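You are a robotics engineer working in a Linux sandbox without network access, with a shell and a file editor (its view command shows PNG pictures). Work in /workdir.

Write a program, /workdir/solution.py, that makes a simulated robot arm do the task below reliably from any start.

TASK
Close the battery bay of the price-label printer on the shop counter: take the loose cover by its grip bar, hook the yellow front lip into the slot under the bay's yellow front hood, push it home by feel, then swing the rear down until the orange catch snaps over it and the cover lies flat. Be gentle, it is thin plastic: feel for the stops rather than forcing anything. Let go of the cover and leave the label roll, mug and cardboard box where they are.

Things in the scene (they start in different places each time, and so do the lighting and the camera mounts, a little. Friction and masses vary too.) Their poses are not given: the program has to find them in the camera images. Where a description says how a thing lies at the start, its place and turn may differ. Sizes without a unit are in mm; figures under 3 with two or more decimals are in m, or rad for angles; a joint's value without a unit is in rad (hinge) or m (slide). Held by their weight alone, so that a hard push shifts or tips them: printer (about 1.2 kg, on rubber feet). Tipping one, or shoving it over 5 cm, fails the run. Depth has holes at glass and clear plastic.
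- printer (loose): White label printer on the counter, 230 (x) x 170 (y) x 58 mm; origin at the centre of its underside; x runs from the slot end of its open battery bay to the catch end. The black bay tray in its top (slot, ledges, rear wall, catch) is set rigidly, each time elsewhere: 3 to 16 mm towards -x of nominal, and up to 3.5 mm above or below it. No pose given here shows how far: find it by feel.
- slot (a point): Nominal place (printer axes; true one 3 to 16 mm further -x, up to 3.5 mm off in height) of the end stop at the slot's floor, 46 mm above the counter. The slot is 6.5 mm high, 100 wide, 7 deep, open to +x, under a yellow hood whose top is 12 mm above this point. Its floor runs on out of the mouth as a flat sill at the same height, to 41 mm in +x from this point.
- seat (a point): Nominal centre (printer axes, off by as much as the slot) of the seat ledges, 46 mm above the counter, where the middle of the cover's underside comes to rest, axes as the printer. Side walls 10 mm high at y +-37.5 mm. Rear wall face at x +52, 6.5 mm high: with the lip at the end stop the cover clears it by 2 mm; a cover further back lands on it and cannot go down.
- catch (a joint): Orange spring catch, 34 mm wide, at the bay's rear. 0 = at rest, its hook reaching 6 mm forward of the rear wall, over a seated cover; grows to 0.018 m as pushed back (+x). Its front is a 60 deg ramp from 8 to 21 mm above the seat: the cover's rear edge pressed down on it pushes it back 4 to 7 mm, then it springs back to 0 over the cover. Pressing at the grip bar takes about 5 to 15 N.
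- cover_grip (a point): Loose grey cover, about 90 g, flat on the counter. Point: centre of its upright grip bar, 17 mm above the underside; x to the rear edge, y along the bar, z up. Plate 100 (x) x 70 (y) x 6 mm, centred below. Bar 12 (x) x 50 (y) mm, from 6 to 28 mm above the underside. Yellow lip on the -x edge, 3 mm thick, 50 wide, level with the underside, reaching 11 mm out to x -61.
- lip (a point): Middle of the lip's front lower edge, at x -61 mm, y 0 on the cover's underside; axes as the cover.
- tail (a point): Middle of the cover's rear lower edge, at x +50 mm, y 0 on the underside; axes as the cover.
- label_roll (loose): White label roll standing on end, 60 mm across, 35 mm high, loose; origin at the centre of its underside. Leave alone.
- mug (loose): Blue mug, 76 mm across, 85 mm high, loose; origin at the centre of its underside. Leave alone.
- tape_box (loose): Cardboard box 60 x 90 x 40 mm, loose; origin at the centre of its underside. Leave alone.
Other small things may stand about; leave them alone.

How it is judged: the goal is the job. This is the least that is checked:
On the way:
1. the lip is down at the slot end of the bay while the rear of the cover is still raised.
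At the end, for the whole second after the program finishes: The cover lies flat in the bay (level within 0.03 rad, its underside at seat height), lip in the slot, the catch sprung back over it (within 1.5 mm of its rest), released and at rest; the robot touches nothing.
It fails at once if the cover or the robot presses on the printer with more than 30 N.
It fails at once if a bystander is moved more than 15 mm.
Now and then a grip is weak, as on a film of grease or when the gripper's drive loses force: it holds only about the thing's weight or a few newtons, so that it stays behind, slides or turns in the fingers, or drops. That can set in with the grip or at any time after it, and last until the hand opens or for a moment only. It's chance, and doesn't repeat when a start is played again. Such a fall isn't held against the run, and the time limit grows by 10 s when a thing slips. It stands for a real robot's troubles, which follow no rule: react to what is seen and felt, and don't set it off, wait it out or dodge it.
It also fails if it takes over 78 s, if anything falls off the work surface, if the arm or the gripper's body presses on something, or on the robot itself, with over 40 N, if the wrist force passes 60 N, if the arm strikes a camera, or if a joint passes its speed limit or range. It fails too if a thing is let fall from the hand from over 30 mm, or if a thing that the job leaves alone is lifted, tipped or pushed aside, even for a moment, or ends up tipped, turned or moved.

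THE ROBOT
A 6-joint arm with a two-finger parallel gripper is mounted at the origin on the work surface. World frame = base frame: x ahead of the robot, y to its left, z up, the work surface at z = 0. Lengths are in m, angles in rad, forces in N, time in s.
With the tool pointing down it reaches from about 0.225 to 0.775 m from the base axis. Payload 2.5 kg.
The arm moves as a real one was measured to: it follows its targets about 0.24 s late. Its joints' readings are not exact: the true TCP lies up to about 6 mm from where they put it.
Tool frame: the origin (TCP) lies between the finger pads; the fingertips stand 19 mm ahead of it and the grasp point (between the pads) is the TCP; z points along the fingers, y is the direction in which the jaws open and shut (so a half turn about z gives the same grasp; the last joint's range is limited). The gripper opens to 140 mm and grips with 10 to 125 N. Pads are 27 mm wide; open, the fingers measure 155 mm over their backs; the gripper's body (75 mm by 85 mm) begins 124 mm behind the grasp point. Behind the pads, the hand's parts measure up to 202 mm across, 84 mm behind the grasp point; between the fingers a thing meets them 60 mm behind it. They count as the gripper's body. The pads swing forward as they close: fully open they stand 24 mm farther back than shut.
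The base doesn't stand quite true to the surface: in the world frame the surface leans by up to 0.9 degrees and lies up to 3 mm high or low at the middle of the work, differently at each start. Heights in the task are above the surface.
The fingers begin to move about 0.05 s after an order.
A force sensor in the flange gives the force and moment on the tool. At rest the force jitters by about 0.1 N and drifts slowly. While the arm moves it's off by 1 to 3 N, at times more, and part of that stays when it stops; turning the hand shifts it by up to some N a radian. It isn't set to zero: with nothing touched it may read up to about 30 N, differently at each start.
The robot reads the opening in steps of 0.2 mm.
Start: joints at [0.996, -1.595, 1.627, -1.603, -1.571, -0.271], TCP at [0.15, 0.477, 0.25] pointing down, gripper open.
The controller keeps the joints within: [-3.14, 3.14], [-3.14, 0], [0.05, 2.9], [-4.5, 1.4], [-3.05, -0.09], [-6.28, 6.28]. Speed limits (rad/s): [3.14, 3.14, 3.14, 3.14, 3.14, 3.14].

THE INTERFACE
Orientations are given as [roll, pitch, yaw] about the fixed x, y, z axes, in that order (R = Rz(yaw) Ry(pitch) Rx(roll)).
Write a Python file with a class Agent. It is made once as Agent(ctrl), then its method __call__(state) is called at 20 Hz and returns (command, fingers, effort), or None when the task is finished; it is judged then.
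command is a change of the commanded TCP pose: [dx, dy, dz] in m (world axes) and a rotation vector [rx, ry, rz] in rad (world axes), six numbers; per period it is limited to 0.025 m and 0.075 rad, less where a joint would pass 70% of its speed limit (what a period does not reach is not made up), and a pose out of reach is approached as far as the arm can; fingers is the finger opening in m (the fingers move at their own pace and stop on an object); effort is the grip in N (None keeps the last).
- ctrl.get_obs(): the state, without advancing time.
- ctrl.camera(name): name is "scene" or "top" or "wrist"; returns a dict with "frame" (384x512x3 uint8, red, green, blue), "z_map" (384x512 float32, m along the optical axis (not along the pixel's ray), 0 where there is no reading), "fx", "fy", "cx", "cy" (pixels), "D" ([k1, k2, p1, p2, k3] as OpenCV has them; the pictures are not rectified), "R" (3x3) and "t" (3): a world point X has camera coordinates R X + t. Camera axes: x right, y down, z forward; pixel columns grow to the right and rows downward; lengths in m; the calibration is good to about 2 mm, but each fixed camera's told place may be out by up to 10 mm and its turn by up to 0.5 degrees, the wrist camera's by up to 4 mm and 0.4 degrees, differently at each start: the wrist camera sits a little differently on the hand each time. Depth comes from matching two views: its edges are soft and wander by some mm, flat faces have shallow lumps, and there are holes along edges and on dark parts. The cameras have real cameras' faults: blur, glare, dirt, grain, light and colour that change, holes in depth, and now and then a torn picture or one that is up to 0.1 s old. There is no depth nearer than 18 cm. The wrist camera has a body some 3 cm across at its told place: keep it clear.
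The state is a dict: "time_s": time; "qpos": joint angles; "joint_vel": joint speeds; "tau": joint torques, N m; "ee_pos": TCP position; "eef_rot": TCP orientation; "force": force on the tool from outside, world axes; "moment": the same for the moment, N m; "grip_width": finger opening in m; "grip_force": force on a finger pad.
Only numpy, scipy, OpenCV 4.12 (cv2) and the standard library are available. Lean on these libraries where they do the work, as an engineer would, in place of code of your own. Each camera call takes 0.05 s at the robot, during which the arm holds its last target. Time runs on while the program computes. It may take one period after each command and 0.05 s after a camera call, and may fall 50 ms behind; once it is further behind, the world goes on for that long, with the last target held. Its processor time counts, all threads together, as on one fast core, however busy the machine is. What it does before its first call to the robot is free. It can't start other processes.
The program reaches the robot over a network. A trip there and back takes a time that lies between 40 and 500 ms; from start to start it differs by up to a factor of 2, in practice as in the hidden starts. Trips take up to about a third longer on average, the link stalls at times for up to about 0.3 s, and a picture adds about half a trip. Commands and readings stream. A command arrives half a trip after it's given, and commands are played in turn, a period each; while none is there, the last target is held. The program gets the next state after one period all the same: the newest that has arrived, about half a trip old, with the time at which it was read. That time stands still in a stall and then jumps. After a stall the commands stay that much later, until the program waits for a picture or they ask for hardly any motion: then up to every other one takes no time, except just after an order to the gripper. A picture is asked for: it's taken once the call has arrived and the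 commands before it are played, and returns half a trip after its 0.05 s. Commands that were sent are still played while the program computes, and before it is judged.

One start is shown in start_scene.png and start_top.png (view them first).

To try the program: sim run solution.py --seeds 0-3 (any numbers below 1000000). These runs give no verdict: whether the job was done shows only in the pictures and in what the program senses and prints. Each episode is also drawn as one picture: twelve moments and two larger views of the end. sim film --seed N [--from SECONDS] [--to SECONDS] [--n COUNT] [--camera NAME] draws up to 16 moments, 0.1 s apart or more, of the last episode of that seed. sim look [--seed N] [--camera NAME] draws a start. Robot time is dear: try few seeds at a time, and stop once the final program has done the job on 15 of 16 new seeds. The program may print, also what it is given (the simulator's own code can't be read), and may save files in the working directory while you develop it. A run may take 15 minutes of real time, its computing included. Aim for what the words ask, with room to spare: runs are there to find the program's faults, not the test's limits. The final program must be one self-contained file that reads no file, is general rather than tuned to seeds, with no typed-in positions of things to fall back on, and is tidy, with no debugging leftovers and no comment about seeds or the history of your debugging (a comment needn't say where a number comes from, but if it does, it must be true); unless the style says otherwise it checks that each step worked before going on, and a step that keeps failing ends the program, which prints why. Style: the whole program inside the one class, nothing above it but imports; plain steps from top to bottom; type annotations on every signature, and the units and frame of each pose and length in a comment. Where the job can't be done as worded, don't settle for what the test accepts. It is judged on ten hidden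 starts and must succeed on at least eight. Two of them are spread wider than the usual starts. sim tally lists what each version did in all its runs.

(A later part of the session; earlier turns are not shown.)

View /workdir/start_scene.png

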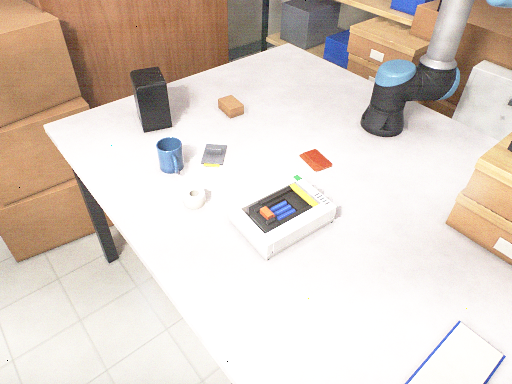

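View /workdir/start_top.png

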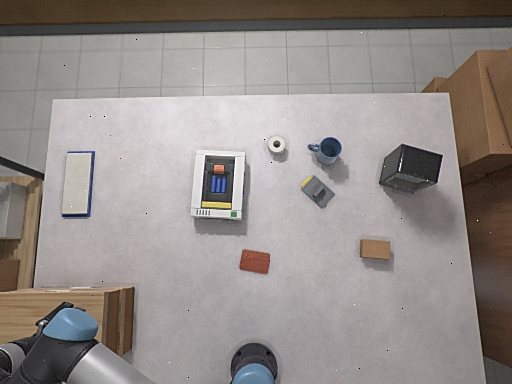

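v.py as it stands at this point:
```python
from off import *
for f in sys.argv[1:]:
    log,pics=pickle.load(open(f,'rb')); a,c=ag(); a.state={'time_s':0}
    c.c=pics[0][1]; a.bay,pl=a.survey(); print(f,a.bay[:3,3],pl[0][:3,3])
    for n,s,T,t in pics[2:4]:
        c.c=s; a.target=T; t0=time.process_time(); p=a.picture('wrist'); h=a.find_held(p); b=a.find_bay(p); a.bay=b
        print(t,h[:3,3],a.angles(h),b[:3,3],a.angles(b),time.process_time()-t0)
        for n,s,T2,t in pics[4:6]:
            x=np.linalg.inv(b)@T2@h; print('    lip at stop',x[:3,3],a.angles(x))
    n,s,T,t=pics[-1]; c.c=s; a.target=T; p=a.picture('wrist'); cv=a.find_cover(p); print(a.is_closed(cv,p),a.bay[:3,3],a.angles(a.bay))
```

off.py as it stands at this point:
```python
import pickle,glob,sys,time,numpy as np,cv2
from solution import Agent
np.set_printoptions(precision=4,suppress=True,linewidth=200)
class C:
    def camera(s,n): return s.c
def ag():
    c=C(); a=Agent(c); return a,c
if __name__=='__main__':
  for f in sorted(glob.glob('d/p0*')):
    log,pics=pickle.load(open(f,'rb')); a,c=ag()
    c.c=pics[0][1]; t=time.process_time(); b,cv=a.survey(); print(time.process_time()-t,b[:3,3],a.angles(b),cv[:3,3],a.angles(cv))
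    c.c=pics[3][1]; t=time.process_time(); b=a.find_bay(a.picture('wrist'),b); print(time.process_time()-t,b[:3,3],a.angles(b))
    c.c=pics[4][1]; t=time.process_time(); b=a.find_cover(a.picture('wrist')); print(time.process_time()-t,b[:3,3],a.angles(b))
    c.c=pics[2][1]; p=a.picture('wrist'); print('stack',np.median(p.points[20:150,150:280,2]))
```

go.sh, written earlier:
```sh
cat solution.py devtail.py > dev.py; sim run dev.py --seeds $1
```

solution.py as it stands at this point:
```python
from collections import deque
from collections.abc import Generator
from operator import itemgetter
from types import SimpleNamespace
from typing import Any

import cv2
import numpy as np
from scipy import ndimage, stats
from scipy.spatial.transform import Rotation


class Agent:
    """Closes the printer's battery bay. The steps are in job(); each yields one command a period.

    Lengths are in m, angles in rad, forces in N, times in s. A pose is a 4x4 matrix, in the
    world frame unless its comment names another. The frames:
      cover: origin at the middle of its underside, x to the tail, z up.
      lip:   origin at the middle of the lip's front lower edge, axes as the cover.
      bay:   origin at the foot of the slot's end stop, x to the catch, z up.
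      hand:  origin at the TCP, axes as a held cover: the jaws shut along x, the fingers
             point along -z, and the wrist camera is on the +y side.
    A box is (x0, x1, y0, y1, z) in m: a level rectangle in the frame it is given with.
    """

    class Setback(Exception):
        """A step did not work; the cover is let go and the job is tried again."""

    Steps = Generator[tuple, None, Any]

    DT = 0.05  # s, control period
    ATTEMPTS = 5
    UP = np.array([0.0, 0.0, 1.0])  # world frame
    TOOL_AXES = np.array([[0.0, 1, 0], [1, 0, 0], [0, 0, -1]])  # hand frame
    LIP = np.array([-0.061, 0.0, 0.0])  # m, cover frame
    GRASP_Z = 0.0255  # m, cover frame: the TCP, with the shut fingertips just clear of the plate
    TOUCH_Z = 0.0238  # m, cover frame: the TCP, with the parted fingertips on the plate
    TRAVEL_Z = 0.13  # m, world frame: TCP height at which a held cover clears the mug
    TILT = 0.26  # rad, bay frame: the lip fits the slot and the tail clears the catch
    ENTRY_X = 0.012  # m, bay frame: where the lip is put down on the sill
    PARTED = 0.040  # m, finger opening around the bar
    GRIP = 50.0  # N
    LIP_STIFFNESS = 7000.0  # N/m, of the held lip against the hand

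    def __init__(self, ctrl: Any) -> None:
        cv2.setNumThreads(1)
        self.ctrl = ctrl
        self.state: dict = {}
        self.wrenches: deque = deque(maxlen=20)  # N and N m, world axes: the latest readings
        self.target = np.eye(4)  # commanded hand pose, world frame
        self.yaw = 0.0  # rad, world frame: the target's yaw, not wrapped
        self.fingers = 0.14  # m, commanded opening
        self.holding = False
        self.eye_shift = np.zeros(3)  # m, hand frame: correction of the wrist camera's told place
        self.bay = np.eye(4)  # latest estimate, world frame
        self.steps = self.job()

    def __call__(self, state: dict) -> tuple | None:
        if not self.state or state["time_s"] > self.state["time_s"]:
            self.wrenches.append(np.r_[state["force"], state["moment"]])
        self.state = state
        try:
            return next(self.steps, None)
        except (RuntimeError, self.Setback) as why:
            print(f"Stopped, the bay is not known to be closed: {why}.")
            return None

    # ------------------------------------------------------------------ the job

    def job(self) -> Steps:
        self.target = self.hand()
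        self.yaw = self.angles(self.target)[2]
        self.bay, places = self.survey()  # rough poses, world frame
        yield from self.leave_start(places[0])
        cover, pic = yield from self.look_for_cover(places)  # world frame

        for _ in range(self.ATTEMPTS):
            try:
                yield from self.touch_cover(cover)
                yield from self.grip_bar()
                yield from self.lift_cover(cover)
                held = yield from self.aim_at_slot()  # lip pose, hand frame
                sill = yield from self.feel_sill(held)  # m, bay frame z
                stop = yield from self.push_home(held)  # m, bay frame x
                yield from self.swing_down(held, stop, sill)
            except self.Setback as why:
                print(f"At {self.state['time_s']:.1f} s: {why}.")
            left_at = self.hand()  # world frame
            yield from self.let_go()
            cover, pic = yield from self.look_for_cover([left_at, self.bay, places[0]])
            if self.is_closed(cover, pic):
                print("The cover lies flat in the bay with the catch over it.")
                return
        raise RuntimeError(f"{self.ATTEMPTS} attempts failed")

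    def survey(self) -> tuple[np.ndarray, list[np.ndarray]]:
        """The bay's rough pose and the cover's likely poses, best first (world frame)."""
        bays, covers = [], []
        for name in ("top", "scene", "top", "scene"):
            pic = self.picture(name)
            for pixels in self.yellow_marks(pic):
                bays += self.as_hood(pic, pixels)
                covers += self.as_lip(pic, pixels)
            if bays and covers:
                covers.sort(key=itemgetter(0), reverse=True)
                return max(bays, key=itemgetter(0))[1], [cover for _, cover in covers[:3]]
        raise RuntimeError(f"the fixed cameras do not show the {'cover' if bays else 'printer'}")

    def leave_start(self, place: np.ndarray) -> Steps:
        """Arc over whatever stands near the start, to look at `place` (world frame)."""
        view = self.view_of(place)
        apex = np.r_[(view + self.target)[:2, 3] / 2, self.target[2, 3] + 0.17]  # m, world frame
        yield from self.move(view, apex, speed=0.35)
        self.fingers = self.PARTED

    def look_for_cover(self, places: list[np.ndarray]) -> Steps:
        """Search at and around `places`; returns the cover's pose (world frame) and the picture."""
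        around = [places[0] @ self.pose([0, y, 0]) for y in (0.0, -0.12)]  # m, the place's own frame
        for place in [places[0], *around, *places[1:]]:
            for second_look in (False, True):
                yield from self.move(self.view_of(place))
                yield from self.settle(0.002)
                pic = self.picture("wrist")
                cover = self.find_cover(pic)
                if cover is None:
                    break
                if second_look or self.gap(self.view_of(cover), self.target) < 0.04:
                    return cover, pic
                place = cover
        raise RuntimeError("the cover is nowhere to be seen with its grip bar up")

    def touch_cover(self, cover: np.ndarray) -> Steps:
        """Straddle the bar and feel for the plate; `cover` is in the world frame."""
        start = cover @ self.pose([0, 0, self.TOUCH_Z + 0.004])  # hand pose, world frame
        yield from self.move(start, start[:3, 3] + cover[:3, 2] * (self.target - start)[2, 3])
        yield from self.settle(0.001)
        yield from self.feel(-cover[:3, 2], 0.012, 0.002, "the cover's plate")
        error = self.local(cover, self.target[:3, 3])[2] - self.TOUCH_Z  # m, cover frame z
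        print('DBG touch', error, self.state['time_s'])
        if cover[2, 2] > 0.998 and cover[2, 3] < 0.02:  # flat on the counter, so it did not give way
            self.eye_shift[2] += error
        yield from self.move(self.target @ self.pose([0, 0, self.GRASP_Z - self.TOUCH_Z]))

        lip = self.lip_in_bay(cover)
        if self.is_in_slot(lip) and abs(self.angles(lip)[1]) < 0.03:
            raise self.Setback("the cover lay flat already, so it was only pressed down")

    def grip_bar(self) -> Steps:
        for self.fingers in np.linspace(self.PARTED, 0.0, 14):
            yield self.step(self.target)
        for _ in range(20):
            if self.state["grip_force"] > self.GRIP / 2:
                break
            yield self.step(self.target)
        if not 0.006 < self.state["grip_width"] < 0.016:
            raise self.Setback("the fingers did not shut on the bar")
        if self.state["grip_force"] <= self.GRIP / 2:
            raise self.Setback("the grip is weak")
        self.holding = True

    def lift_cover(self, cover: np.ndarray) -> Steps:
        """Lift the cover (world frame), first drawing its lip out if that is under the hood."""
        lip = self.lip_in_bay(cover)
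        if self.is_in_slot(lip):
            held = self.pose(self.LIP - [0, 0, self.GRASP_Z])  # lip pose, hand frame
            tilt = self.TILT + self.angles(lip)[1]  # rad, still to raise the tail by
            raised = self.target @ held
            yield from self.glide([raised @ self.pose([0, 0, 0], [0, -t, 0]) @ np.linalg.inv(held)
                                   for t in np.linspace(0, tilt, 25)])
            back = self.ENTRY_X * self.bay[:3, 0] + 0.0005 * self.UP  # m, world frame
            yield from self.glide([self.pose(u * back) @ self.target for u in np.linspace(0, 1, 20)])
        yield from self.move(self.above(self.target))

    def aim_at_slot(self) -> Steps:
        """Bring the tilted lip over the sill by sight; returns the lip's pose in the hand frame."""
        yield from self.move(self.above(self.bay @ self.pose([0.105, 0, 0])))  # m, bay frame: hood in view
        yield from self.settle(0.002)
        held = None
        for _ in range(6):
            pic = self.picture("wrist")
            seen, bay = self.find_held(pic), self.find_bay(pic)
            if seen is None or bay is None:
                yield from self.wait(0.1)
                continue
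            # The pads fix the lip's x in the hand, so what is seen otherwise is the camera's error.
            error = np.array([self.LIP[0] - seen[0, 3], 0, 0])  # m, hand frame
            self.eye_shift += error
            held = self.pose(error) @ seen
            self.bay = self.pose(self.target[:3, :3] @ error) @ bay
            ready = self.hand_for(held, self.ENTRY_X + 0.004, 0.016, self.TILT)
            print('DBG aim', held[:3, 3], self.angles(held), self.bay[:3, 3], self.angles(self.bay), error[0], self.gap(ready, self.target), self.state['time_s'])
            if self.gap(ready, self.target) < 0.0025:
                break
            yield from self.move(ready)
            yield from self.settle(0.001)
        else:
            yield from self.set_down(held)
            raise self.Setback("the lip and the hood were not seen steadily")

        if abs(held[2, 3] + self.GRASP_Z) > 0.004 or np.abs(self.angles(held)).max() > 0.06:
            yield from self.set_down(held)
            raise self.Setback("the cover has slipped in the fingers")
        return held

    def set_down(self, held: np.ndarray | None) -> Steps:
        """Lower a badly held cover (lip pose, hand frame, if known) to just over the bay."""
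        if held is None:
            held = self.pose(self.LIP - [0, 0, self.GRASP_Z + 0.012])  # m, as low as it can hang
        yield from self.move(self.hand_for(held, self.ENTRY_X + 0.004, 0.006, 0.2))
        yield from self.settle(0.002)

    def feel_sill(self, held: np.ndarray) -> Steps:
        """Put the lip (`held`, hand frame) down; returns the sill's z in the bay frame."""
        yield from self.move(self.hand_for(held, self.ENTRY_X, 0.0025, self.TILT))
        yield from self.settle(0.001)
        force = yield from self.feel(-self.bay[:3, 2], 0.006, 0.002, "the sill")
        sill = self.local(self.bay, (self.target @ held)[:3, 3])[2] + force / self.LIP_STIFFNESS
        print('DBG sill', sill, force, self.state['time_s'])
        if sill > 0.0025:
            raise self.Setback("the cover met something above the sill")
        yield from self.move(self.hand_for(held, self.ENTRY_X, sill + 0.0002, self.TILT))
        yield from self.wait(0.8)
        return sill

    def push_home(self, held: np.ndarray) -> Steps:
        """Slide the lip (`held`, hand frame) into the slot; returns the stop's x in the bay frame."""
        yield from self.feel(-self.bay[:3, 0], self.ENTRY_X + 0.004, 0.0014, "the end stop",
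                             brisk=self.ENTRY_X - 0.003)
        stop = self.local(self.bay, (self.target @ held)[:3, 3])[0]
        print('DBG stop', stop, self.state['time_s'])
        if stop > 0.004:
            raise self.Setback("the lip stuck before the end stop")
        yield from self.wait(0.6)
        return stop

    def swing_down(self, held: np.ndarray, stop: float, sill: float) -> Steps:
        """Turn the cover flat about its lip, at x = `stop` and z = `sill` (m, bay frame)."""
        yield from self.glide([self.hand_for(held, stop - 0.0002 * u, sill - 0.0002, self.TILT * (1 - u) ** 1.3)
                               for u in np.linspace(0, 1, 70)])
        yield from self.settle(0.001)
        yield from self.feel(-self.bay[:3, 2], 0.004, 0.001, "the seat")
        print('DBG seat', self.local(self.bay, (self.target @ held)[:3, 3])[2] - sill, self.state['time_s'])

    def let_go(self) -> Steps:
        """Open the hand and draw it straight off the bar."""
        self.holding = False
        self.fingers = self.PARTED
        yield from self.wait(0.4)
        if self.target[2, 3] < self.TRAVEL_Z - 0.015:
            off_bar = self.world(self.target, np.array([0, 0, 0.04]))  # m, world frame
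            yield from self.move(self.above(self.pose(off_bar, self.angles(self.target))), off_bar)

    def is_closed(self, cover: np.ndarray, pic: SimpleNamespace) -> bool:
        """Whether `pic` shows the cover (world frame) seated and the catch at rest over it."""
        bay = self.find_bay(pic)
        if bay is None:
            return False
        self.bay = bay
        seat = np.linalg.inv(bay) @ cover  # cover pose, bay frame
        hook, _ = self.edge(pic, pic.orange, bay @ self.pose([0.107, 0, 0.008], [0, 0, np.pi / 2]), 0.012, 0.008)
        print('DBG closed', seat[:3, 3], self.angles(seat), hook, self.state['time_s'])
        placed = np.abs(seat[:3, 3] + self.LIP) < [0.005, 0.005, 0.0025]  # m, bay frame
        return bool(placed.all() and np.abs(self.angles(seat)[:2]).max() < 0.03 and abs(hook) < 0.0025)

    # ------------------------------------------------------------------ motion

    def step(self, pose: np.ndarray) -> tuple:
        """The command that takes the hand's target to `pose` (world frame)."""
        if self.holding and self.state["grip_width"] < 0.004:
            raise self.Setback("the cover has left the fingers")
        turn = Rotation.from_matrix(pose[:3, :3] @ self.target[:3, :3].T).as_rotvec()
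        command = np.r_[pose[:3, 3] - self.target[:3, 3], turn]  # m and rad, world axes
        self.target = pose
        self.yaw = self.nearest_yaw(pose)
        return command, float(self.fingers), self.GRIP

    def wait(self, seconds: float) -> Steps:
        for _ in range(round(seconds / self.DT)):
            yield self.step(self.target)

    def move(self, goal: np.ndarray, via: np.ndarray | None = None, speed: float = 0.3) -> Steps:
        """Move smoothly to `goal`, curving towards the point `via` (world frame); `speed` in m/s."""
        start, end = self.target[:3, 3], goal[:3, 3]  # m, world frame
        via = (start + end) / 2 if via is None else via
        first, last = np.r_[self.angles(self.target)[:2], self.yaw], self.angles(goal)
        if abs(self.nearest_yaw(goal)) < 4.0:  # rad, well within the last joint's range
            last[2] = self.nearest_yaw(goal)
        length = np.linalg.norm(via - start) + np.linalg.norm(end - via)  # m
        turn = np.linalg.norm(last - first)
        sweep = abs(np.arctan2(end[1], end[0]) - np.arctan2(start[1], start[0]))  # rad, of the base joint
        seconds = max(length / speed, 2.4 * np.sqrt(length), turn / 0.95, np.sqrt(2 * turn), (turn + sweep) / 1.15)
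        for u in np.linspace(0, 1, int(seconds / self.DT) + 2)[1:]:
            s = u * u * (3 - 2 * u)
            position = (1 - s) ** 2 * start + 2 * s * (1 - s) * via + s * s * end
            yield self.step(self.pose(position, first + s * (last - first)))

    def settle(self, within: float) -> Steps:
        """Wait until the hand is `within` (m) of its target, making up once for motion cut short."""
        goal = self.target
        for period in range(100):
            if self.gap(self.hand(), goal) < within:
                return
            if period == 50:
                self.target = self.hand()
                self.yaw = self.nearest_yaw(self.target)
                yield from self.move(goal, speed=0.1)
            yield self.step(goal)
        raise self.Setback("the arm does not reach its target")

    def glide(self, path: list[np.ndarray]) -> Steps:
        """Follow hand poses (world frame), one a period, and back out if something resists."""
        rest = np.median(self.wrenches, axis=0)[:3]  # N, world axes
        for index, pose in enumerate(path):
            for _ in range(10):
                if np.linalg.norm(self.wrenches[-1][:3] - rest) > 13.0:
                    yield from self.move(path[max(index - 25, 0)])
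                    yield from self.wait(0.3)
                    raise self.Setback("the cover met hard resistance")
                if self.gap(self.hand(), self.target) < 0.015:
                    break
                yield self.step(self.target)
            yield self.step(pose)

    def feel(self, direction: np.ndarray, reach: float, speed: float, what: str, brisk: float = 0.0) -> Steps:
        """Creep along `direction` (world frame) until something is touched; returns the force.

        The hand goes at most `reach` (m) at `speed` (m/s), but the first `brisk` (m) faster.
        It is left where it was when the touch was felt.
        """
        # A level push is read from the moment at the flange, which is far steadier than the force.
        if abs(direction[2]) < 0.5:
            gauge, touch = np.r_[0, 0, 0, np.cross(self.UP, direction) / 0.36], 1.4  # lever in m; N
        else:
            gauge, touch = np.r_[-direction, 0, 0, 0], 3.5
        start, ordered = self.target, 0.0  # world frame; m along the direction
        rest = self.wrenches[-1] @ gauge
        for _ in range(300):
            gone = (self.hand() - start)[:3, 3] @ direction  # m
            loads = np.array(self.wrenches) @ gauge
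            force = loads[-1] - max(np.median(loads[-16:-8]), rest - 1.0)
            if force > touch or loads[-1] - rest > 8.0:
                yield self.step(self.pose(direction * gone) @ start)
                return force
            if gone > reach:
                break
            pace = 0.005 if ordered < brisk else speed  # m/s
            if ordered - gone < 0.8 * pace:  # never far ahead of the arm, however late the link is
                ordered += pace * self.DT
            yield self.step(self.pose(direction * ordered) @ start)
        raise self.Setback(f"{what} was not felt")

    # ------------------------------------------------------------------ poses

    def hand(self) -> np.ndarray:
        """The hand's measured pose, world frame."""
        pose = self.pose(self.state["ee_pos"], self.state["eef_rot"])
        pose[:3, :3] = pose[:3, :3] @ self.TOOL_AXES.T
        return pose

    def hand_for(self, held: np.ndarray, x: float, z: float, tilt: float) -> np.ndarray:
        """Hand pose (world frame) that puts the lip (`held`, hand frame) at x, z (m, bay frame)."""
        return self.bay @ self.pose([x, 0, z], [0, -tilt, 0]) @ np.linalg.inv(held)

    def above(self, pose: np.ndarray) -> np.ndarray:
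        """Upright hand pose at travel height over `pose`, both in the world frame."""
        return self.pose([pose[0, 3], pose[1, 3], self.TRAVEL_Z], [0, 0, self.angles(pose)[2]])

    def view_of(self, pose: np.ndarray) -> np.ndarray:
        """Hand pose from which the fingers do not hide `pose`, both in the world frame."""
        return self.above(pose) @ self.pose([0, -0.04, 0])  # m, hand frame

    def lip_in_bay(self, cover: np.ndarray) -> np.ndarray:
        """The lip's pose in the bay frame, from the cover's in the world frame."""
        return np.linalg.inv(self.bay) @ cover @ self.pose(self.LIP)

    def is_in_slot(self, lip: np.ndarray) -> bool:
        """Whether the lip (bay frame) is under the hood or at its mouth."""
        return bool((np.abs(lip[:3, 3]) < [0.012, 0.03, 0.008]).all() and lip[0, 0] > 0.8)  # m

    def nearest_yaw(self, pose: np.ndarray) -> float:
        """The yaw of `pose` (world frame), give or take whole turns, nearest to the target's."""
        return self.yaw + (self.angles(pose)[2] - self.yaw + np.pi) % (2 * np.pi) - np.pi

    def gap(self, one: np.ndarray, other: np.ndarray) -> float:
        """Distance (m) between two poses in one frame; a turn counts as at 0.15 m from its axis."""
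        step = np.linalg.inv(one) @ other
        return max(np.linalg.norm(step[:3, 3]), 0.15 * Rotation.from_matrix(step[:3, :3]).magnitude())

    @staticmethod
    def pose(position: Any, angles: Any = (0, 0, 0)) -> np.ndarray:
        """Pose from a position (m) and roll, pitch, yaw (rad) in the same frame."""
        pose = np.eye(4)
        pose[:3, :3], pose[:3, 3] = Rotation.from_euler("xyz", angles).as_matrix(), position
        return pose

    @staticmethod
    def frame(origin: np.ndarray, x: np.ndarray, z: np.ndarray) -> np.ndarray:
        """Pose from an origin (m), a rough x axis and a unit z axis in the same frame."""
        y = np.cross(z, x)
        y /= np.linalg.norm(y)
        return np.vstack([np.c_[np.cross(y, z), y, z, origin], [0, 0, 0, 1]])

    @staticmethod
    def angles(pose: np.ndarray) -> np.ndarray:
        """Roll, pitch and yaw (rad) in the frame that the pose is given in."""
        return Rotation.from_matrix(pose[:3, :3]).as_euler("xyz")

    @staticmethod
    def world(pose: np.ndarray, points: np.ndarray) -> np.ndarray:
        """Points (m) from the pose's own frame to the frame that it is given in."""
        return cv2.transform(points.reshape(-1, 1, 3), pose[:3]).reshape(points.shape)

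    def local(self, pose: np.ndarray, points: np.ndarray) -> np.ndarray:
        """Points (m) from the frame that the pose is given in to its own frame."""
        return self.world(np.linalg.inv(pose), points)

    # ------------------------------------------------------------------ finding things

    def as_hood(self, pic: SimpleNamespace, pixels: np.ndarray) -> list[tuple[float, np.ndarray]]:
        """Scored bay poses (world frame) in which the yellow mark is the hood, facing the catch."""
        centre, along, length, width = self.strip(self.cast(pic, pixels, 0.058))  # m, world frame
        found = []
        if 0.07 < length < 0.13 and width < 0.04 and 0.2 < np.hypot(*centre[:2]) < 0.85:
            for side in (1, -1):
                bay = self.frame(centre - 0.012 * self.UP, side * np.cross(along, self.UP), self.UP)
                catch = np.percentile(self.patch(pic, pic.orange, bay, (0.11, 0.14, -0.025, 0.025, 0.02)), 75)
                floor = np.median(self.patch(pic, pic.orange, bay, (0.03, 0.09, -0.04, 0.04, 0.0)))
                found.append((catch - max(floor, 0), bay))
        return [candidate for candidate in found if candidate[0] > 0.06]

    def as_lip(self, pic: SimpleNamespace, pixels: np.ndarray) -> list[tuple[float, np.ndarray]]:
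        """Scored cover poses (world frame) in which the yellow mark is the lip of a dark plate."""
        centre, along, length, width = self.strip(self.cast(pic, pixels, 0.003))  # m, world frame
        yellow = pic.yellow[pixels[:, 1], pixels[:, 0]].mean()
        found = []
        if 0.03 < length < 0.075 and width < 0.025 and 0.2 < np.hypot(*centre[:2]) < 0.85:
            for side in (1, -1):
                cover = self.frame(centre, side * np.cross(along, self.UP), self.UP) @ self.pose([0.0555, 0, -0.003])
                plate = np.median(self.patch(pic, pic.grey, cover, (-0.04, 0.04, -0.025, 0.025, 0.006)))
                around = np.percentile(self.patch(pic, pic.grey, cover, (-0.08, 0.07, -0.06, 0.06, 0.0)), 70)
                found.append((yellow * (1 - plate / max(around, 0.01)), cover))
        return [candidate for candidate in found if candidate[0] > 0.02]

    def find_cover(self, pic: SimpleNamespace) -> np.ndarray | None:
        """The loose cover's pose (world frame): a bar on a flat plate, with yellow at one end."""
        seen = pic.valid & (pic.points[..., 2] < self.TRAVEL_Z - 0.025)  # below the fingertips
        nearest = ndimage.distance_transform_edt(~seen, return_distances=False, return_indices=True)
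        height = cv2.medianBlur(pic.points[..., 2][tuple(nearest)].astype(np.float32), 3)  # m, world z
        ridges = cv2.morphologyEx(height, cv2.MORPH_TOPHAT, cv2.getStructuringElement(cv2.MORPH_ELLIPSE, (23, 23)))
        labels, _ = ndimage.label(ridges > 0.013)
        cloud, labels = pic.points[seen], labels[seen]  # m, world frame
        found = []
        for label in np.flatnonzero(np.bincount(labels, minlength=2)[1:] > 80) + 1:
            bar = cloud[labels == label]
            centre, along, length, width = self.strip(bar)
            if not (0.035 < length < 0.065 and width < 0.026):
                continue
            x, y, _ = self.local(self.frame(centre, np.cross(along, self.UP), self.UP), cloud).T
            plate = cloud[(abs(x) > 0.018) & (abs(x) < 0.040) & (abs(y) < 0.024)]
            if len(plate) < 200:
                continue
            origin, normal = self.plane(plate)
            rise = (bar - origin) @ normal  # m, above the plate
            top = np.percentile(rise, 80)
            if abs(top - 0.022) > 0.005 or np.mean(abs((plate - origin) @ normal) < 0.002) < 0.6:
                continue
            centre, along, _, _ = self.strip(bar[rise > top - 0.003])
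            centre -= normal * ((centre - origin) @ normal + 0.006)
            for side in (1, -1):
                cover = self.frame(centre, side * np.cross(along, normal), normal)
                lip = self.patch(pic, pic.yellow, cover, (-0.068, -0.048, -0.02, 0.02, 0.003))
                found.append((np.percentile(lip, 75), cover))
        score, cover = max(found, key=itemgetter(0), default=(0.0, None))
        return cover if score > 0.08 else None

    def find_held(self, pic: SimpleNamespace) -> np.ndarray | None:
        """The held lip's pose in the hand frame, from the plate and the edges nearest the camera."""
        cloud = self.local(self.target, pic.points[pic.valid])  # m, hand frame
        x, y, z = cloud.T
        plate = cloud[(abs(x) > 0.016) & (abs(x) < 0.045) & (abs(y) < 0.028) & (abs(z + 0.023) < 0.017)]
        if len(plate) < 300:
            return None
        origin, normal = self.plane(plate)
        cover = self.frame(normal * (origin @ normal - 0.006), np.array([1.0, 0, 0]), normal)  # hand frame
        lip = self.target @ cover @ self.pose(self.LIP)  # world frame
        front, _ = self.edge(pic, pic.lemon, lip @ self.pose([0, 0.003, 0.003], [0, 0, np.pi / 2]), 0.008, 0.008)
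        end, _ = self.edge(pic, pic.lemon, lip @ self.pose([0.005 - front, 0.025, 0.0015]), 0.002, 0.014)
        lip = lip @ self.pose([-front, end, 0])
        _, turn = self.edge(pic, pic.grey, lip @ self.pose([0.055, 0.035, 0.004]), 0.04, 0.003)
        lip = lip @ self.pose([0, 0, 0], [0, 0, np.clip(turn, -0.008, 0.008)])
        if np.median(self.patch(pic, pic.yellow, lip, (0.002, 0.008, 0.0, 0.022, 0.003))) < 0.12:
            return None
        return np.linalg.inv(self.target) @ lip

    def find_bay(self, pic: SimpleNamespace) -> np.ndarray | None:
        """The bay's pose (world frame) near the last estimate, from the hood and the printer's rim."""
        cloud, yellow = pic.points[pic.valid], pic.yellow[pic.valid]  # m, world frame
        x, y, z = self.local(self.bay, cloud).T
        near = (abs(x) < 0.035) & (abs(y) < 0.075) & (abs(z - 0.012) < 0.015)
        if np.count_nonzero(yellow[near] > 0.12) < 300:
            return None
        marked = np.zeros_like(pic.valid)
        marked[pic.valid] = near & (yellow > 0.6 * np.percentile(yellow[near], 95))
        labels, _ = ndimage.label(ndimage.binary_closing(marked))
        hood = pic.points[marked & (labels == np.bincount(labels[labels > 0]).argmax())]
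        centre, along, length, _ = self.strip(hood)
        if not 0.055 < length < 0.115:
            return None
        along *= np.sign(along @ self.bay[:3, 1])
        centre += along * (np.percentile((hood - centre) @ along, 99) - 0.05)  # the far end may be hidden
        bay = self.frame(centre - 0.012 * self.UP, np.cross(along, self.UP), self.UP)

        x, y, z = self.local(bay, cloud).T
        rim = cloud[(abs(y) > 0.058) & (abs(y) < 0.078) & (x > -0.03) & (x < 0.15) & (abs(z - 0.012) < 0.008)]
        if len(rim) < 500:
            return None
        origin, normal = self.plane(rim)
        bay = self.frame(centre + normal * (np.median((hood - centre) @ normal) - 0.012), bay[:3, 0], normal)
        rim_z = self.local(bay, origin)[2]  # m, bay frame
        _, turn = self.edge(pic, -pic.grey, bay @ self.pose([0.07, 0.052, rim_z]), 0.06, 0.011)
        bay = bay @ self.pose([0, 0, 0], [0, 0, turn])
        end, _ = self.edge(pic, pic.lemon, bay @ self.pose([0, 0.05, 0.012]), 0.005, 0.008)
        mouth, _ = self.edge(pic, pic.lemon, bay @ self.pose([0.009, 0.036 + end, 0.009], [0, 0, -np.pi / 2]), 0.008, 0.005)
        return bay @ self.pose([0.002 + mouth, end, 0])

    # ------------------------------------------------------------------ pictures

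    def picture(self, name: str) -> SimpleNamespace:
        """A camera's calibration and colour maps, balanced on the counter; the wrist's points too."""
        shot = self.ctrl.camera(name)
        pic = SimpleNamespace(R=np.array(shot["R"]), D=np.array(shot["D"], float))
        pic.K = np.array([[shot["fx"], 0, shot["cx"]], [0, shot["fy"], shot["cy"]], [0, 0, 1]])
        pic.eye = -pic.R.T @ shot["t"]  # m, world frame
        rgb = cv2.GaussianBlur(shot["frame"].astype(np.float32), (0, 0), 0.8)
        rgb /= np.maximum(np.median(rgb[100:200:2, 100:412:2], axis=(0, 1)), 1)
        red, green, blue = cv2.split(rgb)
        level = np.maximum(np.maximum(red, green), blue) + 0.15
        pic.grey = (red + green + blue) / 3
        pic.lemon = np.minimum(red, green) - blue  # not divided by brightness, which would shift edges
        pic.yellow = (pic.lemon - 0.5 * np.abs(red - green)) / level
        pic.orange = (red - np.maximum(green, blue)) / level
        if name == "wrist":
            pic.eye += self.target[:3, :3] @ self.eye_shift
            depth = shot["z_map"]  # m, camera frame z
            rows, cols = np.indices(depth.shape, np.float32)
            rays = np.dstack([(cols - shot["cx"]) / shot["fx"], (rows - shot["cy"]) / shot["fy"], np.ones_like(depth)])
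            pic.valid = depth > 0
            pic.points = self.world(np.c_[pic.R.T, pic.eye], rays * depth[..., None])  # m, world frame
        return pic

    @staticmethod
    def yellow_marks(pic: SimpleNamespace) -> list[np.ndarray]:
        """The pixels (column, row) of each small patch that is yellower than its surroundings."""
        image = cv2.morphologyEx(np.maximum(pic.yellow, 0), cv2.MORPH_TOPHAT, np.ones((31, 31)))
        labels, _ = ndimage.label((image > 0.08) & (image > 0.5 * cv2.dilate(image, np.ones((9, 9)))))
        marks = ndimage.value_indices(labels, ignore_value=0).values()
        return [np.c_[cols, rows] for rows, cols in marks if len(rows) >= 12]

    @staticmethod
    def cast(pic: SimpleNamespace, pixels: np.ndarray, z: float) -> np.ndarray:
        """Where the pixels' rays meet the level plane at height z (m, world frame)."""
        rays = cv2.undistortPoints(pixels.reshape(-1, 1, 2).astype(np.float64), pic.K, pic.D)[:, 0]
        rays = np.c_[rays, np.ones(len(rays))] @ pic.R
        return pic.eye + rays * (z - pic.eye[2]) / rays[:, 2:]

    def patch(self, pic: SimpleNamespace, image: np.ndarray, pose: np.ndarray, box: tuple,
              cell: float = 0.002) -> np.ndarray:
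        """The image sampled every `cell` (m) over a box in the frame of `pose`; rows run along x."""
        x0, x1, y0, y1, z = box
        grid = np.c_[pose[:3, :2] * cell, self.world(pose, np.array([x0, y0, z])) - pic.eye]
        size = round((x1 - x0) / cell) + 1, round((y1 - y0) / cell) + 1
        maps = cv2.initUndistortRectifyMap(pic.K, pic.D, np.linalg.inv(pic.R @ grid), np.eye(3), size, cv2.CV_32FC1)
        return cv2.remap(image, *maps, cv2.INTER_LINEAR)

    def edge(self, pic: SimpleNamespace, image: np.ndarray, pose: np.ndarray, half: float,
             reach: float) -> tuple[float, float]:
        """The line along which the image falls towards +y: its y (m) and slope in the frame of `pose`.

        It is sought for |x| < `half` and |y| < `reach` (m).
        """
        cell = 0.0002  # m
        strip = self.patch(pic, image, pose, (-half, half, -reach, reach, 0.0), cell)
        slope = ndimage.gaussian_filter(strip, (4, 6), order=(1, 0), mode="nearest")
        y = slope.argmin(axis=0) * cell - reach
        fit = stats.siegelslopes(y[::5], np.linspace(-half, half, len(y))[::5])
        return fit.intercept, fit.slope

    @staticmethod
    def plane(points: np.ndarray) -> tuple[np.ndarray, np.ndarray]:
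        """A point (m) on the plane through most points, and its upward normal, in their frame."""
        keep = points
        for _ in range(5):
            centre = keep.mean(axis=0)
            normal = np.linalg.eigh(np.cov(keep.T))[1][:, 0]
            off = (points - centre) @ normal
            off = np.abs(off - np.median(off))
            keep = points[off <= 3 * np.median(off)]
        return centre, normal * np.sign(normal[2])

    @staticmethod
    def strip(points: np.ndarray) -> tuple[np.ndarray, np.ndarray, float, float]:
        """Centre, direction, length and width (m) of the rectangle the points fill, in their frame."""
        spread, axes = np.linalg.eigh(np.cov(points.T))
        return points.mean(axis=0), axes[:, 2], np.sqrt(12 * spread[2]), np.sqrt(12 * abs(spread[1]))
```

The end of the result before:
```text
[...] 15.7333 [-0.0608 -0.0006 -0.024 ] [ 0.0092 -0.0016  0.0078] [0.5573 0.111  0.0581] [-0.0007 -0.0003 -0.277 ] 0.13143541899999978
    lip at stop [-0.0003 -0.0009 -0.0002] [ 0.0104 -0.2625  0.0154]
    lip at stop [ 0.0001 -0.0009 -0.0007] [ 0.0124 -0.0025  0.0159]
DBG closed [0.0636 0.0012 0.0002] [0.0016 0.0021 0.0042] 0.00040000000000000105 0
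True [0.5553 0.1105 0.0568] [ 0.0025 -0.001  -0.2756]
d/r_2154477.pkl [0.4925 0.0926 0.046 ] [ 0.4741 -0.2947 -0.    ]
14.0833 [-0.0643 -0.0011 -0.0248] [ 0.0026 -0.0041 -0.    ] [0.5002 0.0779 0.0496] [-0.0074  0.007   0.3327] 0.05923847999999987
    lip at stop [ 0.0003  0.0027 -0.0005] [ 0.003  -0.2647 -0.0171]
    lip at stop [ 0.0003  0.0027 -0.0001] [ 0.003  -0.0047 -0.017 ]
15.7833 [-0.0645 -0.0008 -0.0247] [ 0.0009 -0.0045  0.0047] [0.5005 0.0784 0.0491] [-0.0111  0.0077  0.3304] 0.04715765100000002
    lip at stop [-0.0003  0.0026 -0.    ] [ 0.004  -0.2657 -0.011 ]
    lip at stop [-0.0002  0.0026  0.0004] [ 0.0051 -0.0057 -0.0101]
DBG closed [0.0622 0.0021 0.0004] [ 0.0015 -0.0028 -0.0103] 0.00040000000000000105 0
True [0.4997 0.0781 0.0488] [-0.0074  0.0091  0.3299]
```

```bash
cd /workdir; python3 - <<'E'
s=open('solution.py').read()
old=s[s.index("        slope = ndimage.gaussian_filter(strip"):s.index("    @staticmethod\n    def plane")]
s=s.replace(old,"""        gradient = ndimage.gaussian_filter(strip, (4, 6), order=(1, 0), mode="nearest")[:, ::5]
        y = gradient.argmin(axis=0) * cell - reach  # m
        x = np.linspace(-half, half, len(y))  # m
        rough = stats.siegelslopes(y, x)
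        off = np.abs(y - rough.intercept - rough.slope * x)
        keep = off <= max(0.0006, np.median(off))
        slope, offset = np.polyfit(x[keep], y[keep], 1)
        return offset, slope

""")
open('solution.py','w').write(s)
E
python3 v.py d/r_2154471.pkl d/r_2154477.pkl | grep -v stop; sh go.sh 2-5
```

```text
d/r_2154471.pkl [0.564  0.1158 0.046 ] [ 0.636  -0.1483 -0.    ]
13.7 [-0.0604 -0.0008 -0.024 ] [ 0.0087 -0.001   0.0049] [0.5563 0.1106 0.0575] [ 0.0019 -0.0008 -0.2756] 0.30189593199999987
15.7333 [-0.0608 -0.0006 -0.024 ] [ 0.0092 -0.0016  0.008 ] [0.5573 0.111  0.0581] [-0.0007 -0.0003 -0.2773] 0.19114883300000018
DBG closed [0.0636 0.0012 0.0002] [0.0016 0.0021 0.0047] 0.00028800000000000093 0
True [0.5553 0.1105 0.0568] [ 0.0025 -0.001  -0.2762]
d/r_2154477.pkl [0.4925 0.0926 0.046 ] [ 0.4741 -0.2947 -0.    ]
14.0833 [-0.0643 -0.0011 -0.0248] [ 0.0026 -0.0041  0.0035] [0.5002 0.0778 0.0496] [-0.0074  0.007   0.3328] 0.08905299599999994
15.7833 [-0.0644 -0.0008 -0.0247] [ 0.0009 -0.0045  0.0055] [0.5004 0.0784 0.0491] [-0.0111  0.0077  0.3304] 0.04706622199999977
DBG closed [0.0623 0.0021 0.0004] [ 0.0015 -0.0028 -0.0095] 0.0002160000000000007 0
True [0.4996 0.0781 0.0488] [-0.0075  0.0091  0.3291]
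seed 2: ran (16.84 s, 0.24 s of it while the program computed)
  peaks (forces smoothed over 0.04 s; joint_speed as a share of its limit): {'wrist_N': 0.88, 'joint_speed': 0.68}
  printed:
    Stopped, the bay is not known to be closed: the arm does not reach its target.
    d/r_2159328.pkl
seed 3: ran (33.97 s, 0.17 s of it while the program computed)
  peaks (forces smoothed over 0.04 s; joint_speed as a share of its limit): {'wrist_N': 9.16, 'joint_speed': 0.54}
  printed:
    DBG touch -0.002100521449374785 9.9583
    DBG aim [-0.061   0.0001 -0.0254] [-0.0023  0.0006 -0.0061] [0.432  0.0118 0.0445] [-0.0083 -0.0186  0.0888] 0.00021536740588407044 0.04549383556317844 13.8667
    DBG aim [-0.061   0.0007 -0.0252] [-0.0028  0.0018 -0.0001] [0.4319 0.0123 0.0448] [-0.011  -0.0178  0.0906] 6.77845480896444e-05 0.0005986135344693018 15.6083
    DBG sill 4.6895589933020326e-05 4.18284360786965 19.0333
    DBG stop -0.00021671274324136514 24.8833
    DBG seat -0.00027934826363951474 30.0333
    DBG closed [ 0.061  -0.0005  0.0003] [ 0.004   0.001  -0.0189] 0.000328000000000001 32.125
    The cover lies flat in the bay with the catch over it.
    d/r_2159674.pkl
seed 4: ran (34.34 s, 0.25 s of it while the program computed)
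  peaks (forces smoothed over 0.04 s; joint_speed as a share of its limit): {'wrist_N': 9.96, 'joint_speed': 0.59}
  printed:
    DBG touch 0.002005949754369428 8.675
    DBG aim [-0.061  -0.0019 -0.0259] [0.0001 0.0012 0.0028] [0.5505 0.1091 0.0504] [-0.0131  0.0003 -0.237 ] 0.00036056901986475376 0.03931963861566778 14.0167
    DBG aim [-0.061  -0.0008 -0.0257] [0.0015 0.0038 0.0032] [0.552  0.1092 0.0513] [-0.0135 -0.0007 -0.2326] 0.0005925488270359103 0.001651227561734283 15.625
    DBG sill -9.56245562497226e-05 3.909873858587382 18.95
    DBG stop -0.0006667791743173446 24.9833
    DBG seat -0.0007346416952452928 30.5833
    DBG closed [0.0623 0.0012 0.0004] [0.0071 0.0003 0.0085] -0.00011999999999999995 32.5917
    The cover lies flat in the bay with the catch over it.
    d/r_2159722.pkl
seed 5: ran (32.18 s, 0.2 s of it while the program computed)
  peaks (forces smoothed over 0.04 s; joint_speed as a share of its limit): {'wrist_N': 7.98, 'joint_speed': 0.36}
  printed:
    DBG touch 5.834705355343278e-05 8.4833
    DBG aim [-0.061  -0.0022 -0.0262] [-0.0067 -0.0014 -0.008 ] [0.5621 0.072  0.0483] [ 0.0025 -0.0067 -0.1065] -0.00088281149689734 0.04296787156508016 12.95
    DBG aim [-0.061  -0.0021 -0.0261] [-0.0071 -0.0008 -0.0013] [0.5631 0.0723 0.0487] [ 0.0052 -0.0069 -0.1045] 1.474549590246843e-05 0.0009961240010216465 14.5417
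    DBG sill -7.998072071588216e-05 4.01188157187976 17.85
    DBG stop 6.107238570896012e-05 23.3917
    DBG seat -0.00033176914136613764 28.5
    DBG closed [ 0.0618 -0.      0.0002] [ 0.0032 -0.0004  0.0117] 0.0004240000000000011 30.4917
    The cover lies flat in the bay with the catch over it.
    d/r_2159659.pkl
seed 2 drawn, picture: /workdir/pics/film_10_2.png
seed 3 drawn, picture: /workdir/pics/film_10_3.png
seed 4 drawn, picture: /workdir/pics/film_10_4.png
seed 5 drawn, picture: /workdir/pics/film_10_5.png
4 run
```

```bash
cd /workdir; cat > v2.py <<'E'
from off import *
log,pics=pickle.load(open(sys.argv[1],'rb')); a,c=ag()
for st,T,g in log[::int(sys.argv[2])]:
    a.state=st; H=a.hand(); print(f"{st['time_s']:.2f}",T[:3,3],a.angles(T),(H-T)[:3,3],a.angles(H),st['qpos'].round(2),st['joint_vel'].round(1))
E
python3 v2.py d/r_2159328.pkl 8
```

View /workdir/pics/film_10_2.png

```text
0.00 [0.1497 0.4765 0.2504] [ 0.     -0.     -0.3034] [-0.0001  0.0006 -0.0002] [ 0.     -0.     -0.3038] [ 1.   -1.59  1.63 -1.6  -1.57 -0.27] [-0. -0.  0.  0.  0. -0.]
0.82 [0.1573 0.4306 0.2621] [ 0.     -0.     -0.2736] [-0.0076  0.046  -0.0118] [-0.0001  0.     -0.3034] [ 0.99 -1.6   1.63 -1.6  -1.57 -0.27] [-0. -0.  0.  0.  0. -0.]
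1.22 [0.175  0.3234 0.2848] [ 0.     -0.     -0.2041] [-0.0201  0.1239 -0.0267] [-0.0003  0.0001 -0.2842] [ 0.95 -1.66  1.67 -1.58 -1.57 -0.34] [-0.2 -0.3  0.2  0.1  0.  -0.3]
1.62 [0.2001 0.1713 0.3056] [ 0.     -0.     -0.1054] [-0.029   0.1881 -0.027 ] [-0.0002  0.0002 -0.2274] [ 0.78 -1.85  1.77 -1.49 -1.57 -0.56] [-0.7 -0.6  0.3  0.3  0.  -0.8]
2.02 [ 0.23   -0.0094  0.3129] [ 0.     -0.      0.0118] [-0.0315  0.2253 -0.0113] [ 0.0002 -0.0002 -0.1352] [ 0.35 -2.11  1.86 -1.32 -1.57 -1.08] [-1.5 -0.6  0.1  0.5 -0.  -1.8]
2.43 [ 0.2618 -0.2024  0.2999] [ 0.     -0.      0.1369] [-0.0344  0.255   0.0118] [-0.0003 -0.0009 -0.0289] [-0.38 -2.27  1.88 -1.19 -1.57 -1.93] [-1.9 -0.   0.   0.  -0.  -2.1]
2.83 [ 0.293  -0.3912  0.2663] [ 0.     -0.      0.2594] [-0.0359  0.2679  0.0397] [-0.0005 -0.0003  0.0862] [-0.94 -2.13  1.85 -1.29 -1.57 -2.59] [-0.9  0.7 -0.2 -0.5 -0.  -1.2]
3.23 [ 0.3209 -0.5597  0.2189] [ 0.     -0.      0.3687] [-0.0361  0.2455  0.0621] [-0.0001 -0.      0.2097] [-1.16 -1.78  1.71 -1.5  -1.57 -2.94] [-0.3  1.  -0.5 -0.4  0.  -0.6]
3.62 [ 0.3426 -0.6914  0.1705] [ 0.     -0.      0.4541] [-0.0314  0.2036  0.0682] [0.0001 0.     0.3216] [-1.24 -1.4   1.45 -1.62 -1.57 -3.13] [-0.1  0.9 -0.8 -0.1 -0.  -0.4]
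4.02 [ 0.3556 -0.77    0.1368] [ 0.    -0.     0.505] [-0.0211  0.1362  0.0519] [ 0.0002 -0.      0.4157] [-1.27 -1.05  1.09 -1.62 -1.57 -3.26] [-0.1  0.8 -1.   0.1 -0.  -0.3]
4.40 [ 0.3581 -0.7849  0.13  ] [0.     0.     0.5147] [-0.0083  0.0561  0.0189] [ 0.0003 -0.0001  0.4771] [-1.29 -0.77  0.73 -1.53 -1.57 -3.34] [-0.   0.6 -0.9  0.3  0.  -0.1]
4.83 [ 0.3581 -0.7849  0.13  ] [0.     0.     0.5147] [-0.0023  0.0185  0.0005] [ 0.0003 -0.0001  0.5024] [-1.3  -0.62  0.51 -1.46 -1.57 -3.37] [-0.   0.1 -0.1  0.  -0.  -0. ]
5.22 [ 0.3581 -0.7849  0.13  ] [0.     0.     0.5147] [-0.0019  0.0162 -0.0006] [ 0.     -0.      0.5041] [-1.3  -0.61  0.5  -1.45 -1.57 -3.37] [-0.  0. -0.  0. -0. -0.]
5.62 [ 0.3581 -0.7849  0.13  ] [0.     0.     0.5147] [-0.0019  0.0161 -0.0006] [ 0.     -0.      0.5042] [-1.3  -0.61  0.5  -1.45 -1.57 -3.37] [-0.  0. -0. -0. -0. -0.]
6.03 [ 0.3581 -0.7849  0.13  ] [0.     0.     0.5147] [-0.0019  0.0161 -0.0006] [0.     0.     0.5042] [-1.3  -0.61  0.5  -1.45 -1.57 -3.37] [ 0. -0.  0.  0.  0. -0.]
6.42 [ 0.3581 -0.7849  0.13  ] [0.     0.     0.5147] [-0.0019  0.0161 -0.0006] [0.     0.     0.5042] [-1.3  -0.61  0.5  -1.45 -1.57 -3.37] [ 0.  0.  0. -0. -0. -0.]
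6.83 [ 0.3581 -0.7849  0.13  ] [0.     0.     0.5147] [-0.0019  0.0161 -0.0006] [0.     0.     0.5042] [-1.3  -0.61  0.5  -1.45 -1.57 -3.37] [0. 0. 0. 0. 0. 0.]
7.22 [ 0.3581 -0.7849  0.13  ] [0.     0.     0.5147] [-0.0019  0.016  -0.0006] [ 0.0001 -0.      0.5043] [-1.3  -0.61  0.49 -1.45 -1.57 -3.37] [ 0.  0. -0.  0. -0. -0.]
7.62 [ 0.3581 -0.7849  0.13  ] [0.     0.     0.5147] [-0.0004  0.0034  0.0001] [-0.0002  0.0001  0.5122] [-1.3  -0.54  0.36 -1.39 -1.57 -3.38] [-0.   0.2 -0.3  0.2  0.  -0. ]
8.91 [ 0.3749 -0.8147  0.13  ] [0.     0.     0.5147] [-0.0169  0.0299 -0.    ] [-0.     -0.      0.5147] [-1.3  -0.52  0.32 -1.37 -1.57 -3.38] [-0. -0.  0.  0. -0.  0.]
9.29 [ 0.4123 -0.8807  0.13  ] [0.     0.     0.5147] [-0.0482  0.0853 -0.0016] [-0.0065  0.0007  0.5146] [-1.3  -0.42  0.12 -1.28 -1.57 -3.38] [ 0.   0.3 -0.5  0.2  0.   0. ]
9.62 [ 0.4171 -0.8893  0.13  ] [0.     0.     0.5147] [-0.0409  0.0789 -0.0148] [-0.0414  0.004   0.5146] [-1.29 -0.37  0.06 -1.3  -1.57 -3.37] [ 0.   0.1 -0.  -0.2  0.   0. ]
10.10 [ 0.4171 -0.8893  0.13  ] [0.     0.     0.5147] [-0.0316  0.0674 -0.0251] [-0.0712  0.0067  0.5145] [-1.28 -0.35  0.05 -1.35 -1.56 -3.37] [-0.  0. -0. -0.  0.  0.]
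10.47 [ 0.4171 -0.8893  0.13  ] [0.     0.     0.5147] [-0.0313  0.067  -0.0254] [-0.0725  0.0068  0.5145] [-1.28 -0.35  0.05 -1.35 -1.56 -3.37] [ 0.  0.  0. -0.  0.  0.]
10.90 [ 0.4171 -0.8893  0.13  ] [0.     0.     0.5147] [-0.0312  0.0669 -0.0255] [-0.0726  0.0068  0.5145] [-1.28 -0.35  0.05 -1.35 -1.56 -3.37] [ 0. -0.  0. -0.  0.  0.]
11.30 [ 0.4171 -0.8893  0.13  ] [0.     0.     0.5147] [-0.0312  0.0669 -0.0255] [-0.0726  0.0068  0.5145] [-1.28 -0.35  0.05 -1.35 -1.56 -3.37] [-0.  0.  0. -0.  0.  0.]
11.70 [ 0.4171 -0.8893  0.13  ] [0.     0.     0.5147] [-0.0312  0.0669 -0.0255] [-0.0726  0.0068  0.5145] [-1.28 -0.35  0.05 -1.35 -1.56 -3.37] [ 0. -0.  0. -0.  0.  0.]
12.10 [ 0.3888 -0.8286  0.1069] [-0.0659  0.0062  0.5145] [-0.0029  0.0062 -0.0024] [-0.0726  0.0068  0.5145] [-1.28 -0.35  0.05 -1.35 -1.56 -3.37] [ 0.  0. -0.  0. -0. -0.]
12.50 [ 0.4099 -0.8738  0.1241] [-0.0168  0.0016  0.5146] [-0.024   0.0514 -0.0195] [-0.0726  0.0068  0.5145] [-1.28 -0.35  0.05 -1.35 -1.56 -3.37] [-0. -0.  0. -0.  0. -0.]
12.91 [ 0.4171 -0.8893  0.13  ] [0.     0.     0.5147] [-0.0314  0.067  -0.0249] [-0.0729  0.0066  0.5144] [-1.28 -0.35  0.05 -1.35 -1.56 -3.37] [ 0. -0.  0.  0.  0.  0.]
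13.30 [ 0.4171 -0.8893  0.13  ] [0.     0.     0.5147] [-0.0314  0.067  -0.0245] [-0.0732  0.0064  0.5145] [-1.28 -0.35  0.05 -1.35 -1.56 -3.37] [-0. -0. -0.  0.  0. -0.]
13.69 [ 0.4171 -0.8893  0.13  ] [0.     0.     0.5147] [-0.0314  0.067  -0.0244] [-0.0732  0.0064  0.5145] [-1.28 -0.35  0.05 -1.35 -1.56 -3.37] [-0.  0.  0.  0.  0. -0.]
14.10 [ 0.4171 -0.8893  0.13  ] [0.     0.     0.5147] [-0.0314  0.067  -0.0244] [-0.0732  0.0064  0.5145] [-1.28 -0.35  0.05 -1.35 -1.56 -3.37] [ 0.  0.  0.  0. -0. -0.]
14.50 [ 0.4171 -0.8893  0.13  ] [0.     0.     0.5147] [-0.0314  0.067  -0.0244] [-0.0732  0.0064  0.5145] [-1.28 -0.35  0.05 -1.35 -1.56 -3.37] [ 0. -0. -0.  0. -0. -0.]
14.89 [ 0.4171 -0.8893  0.13  ] [0.     0.     0.5147] [-0.0314  0.067  -0.0244] [-0.0732  0.0064  0.5145] [-1.28 -0.35  0.05 -1.35 -1.56 -3.37] [ 0.  0.  0. -0.  0.  0.]
15.30 [ 0.4171 -0.8893  0.13  ] [0.     0.     0.5147] [-0.0314  0.067  -0.0244] [-0.0732  0.0064  0.5145] [-1.28 -0.35  0.05 -1.35 -1.56 -3.37] [-0.  0. -0. -0.  0. -0.]
```

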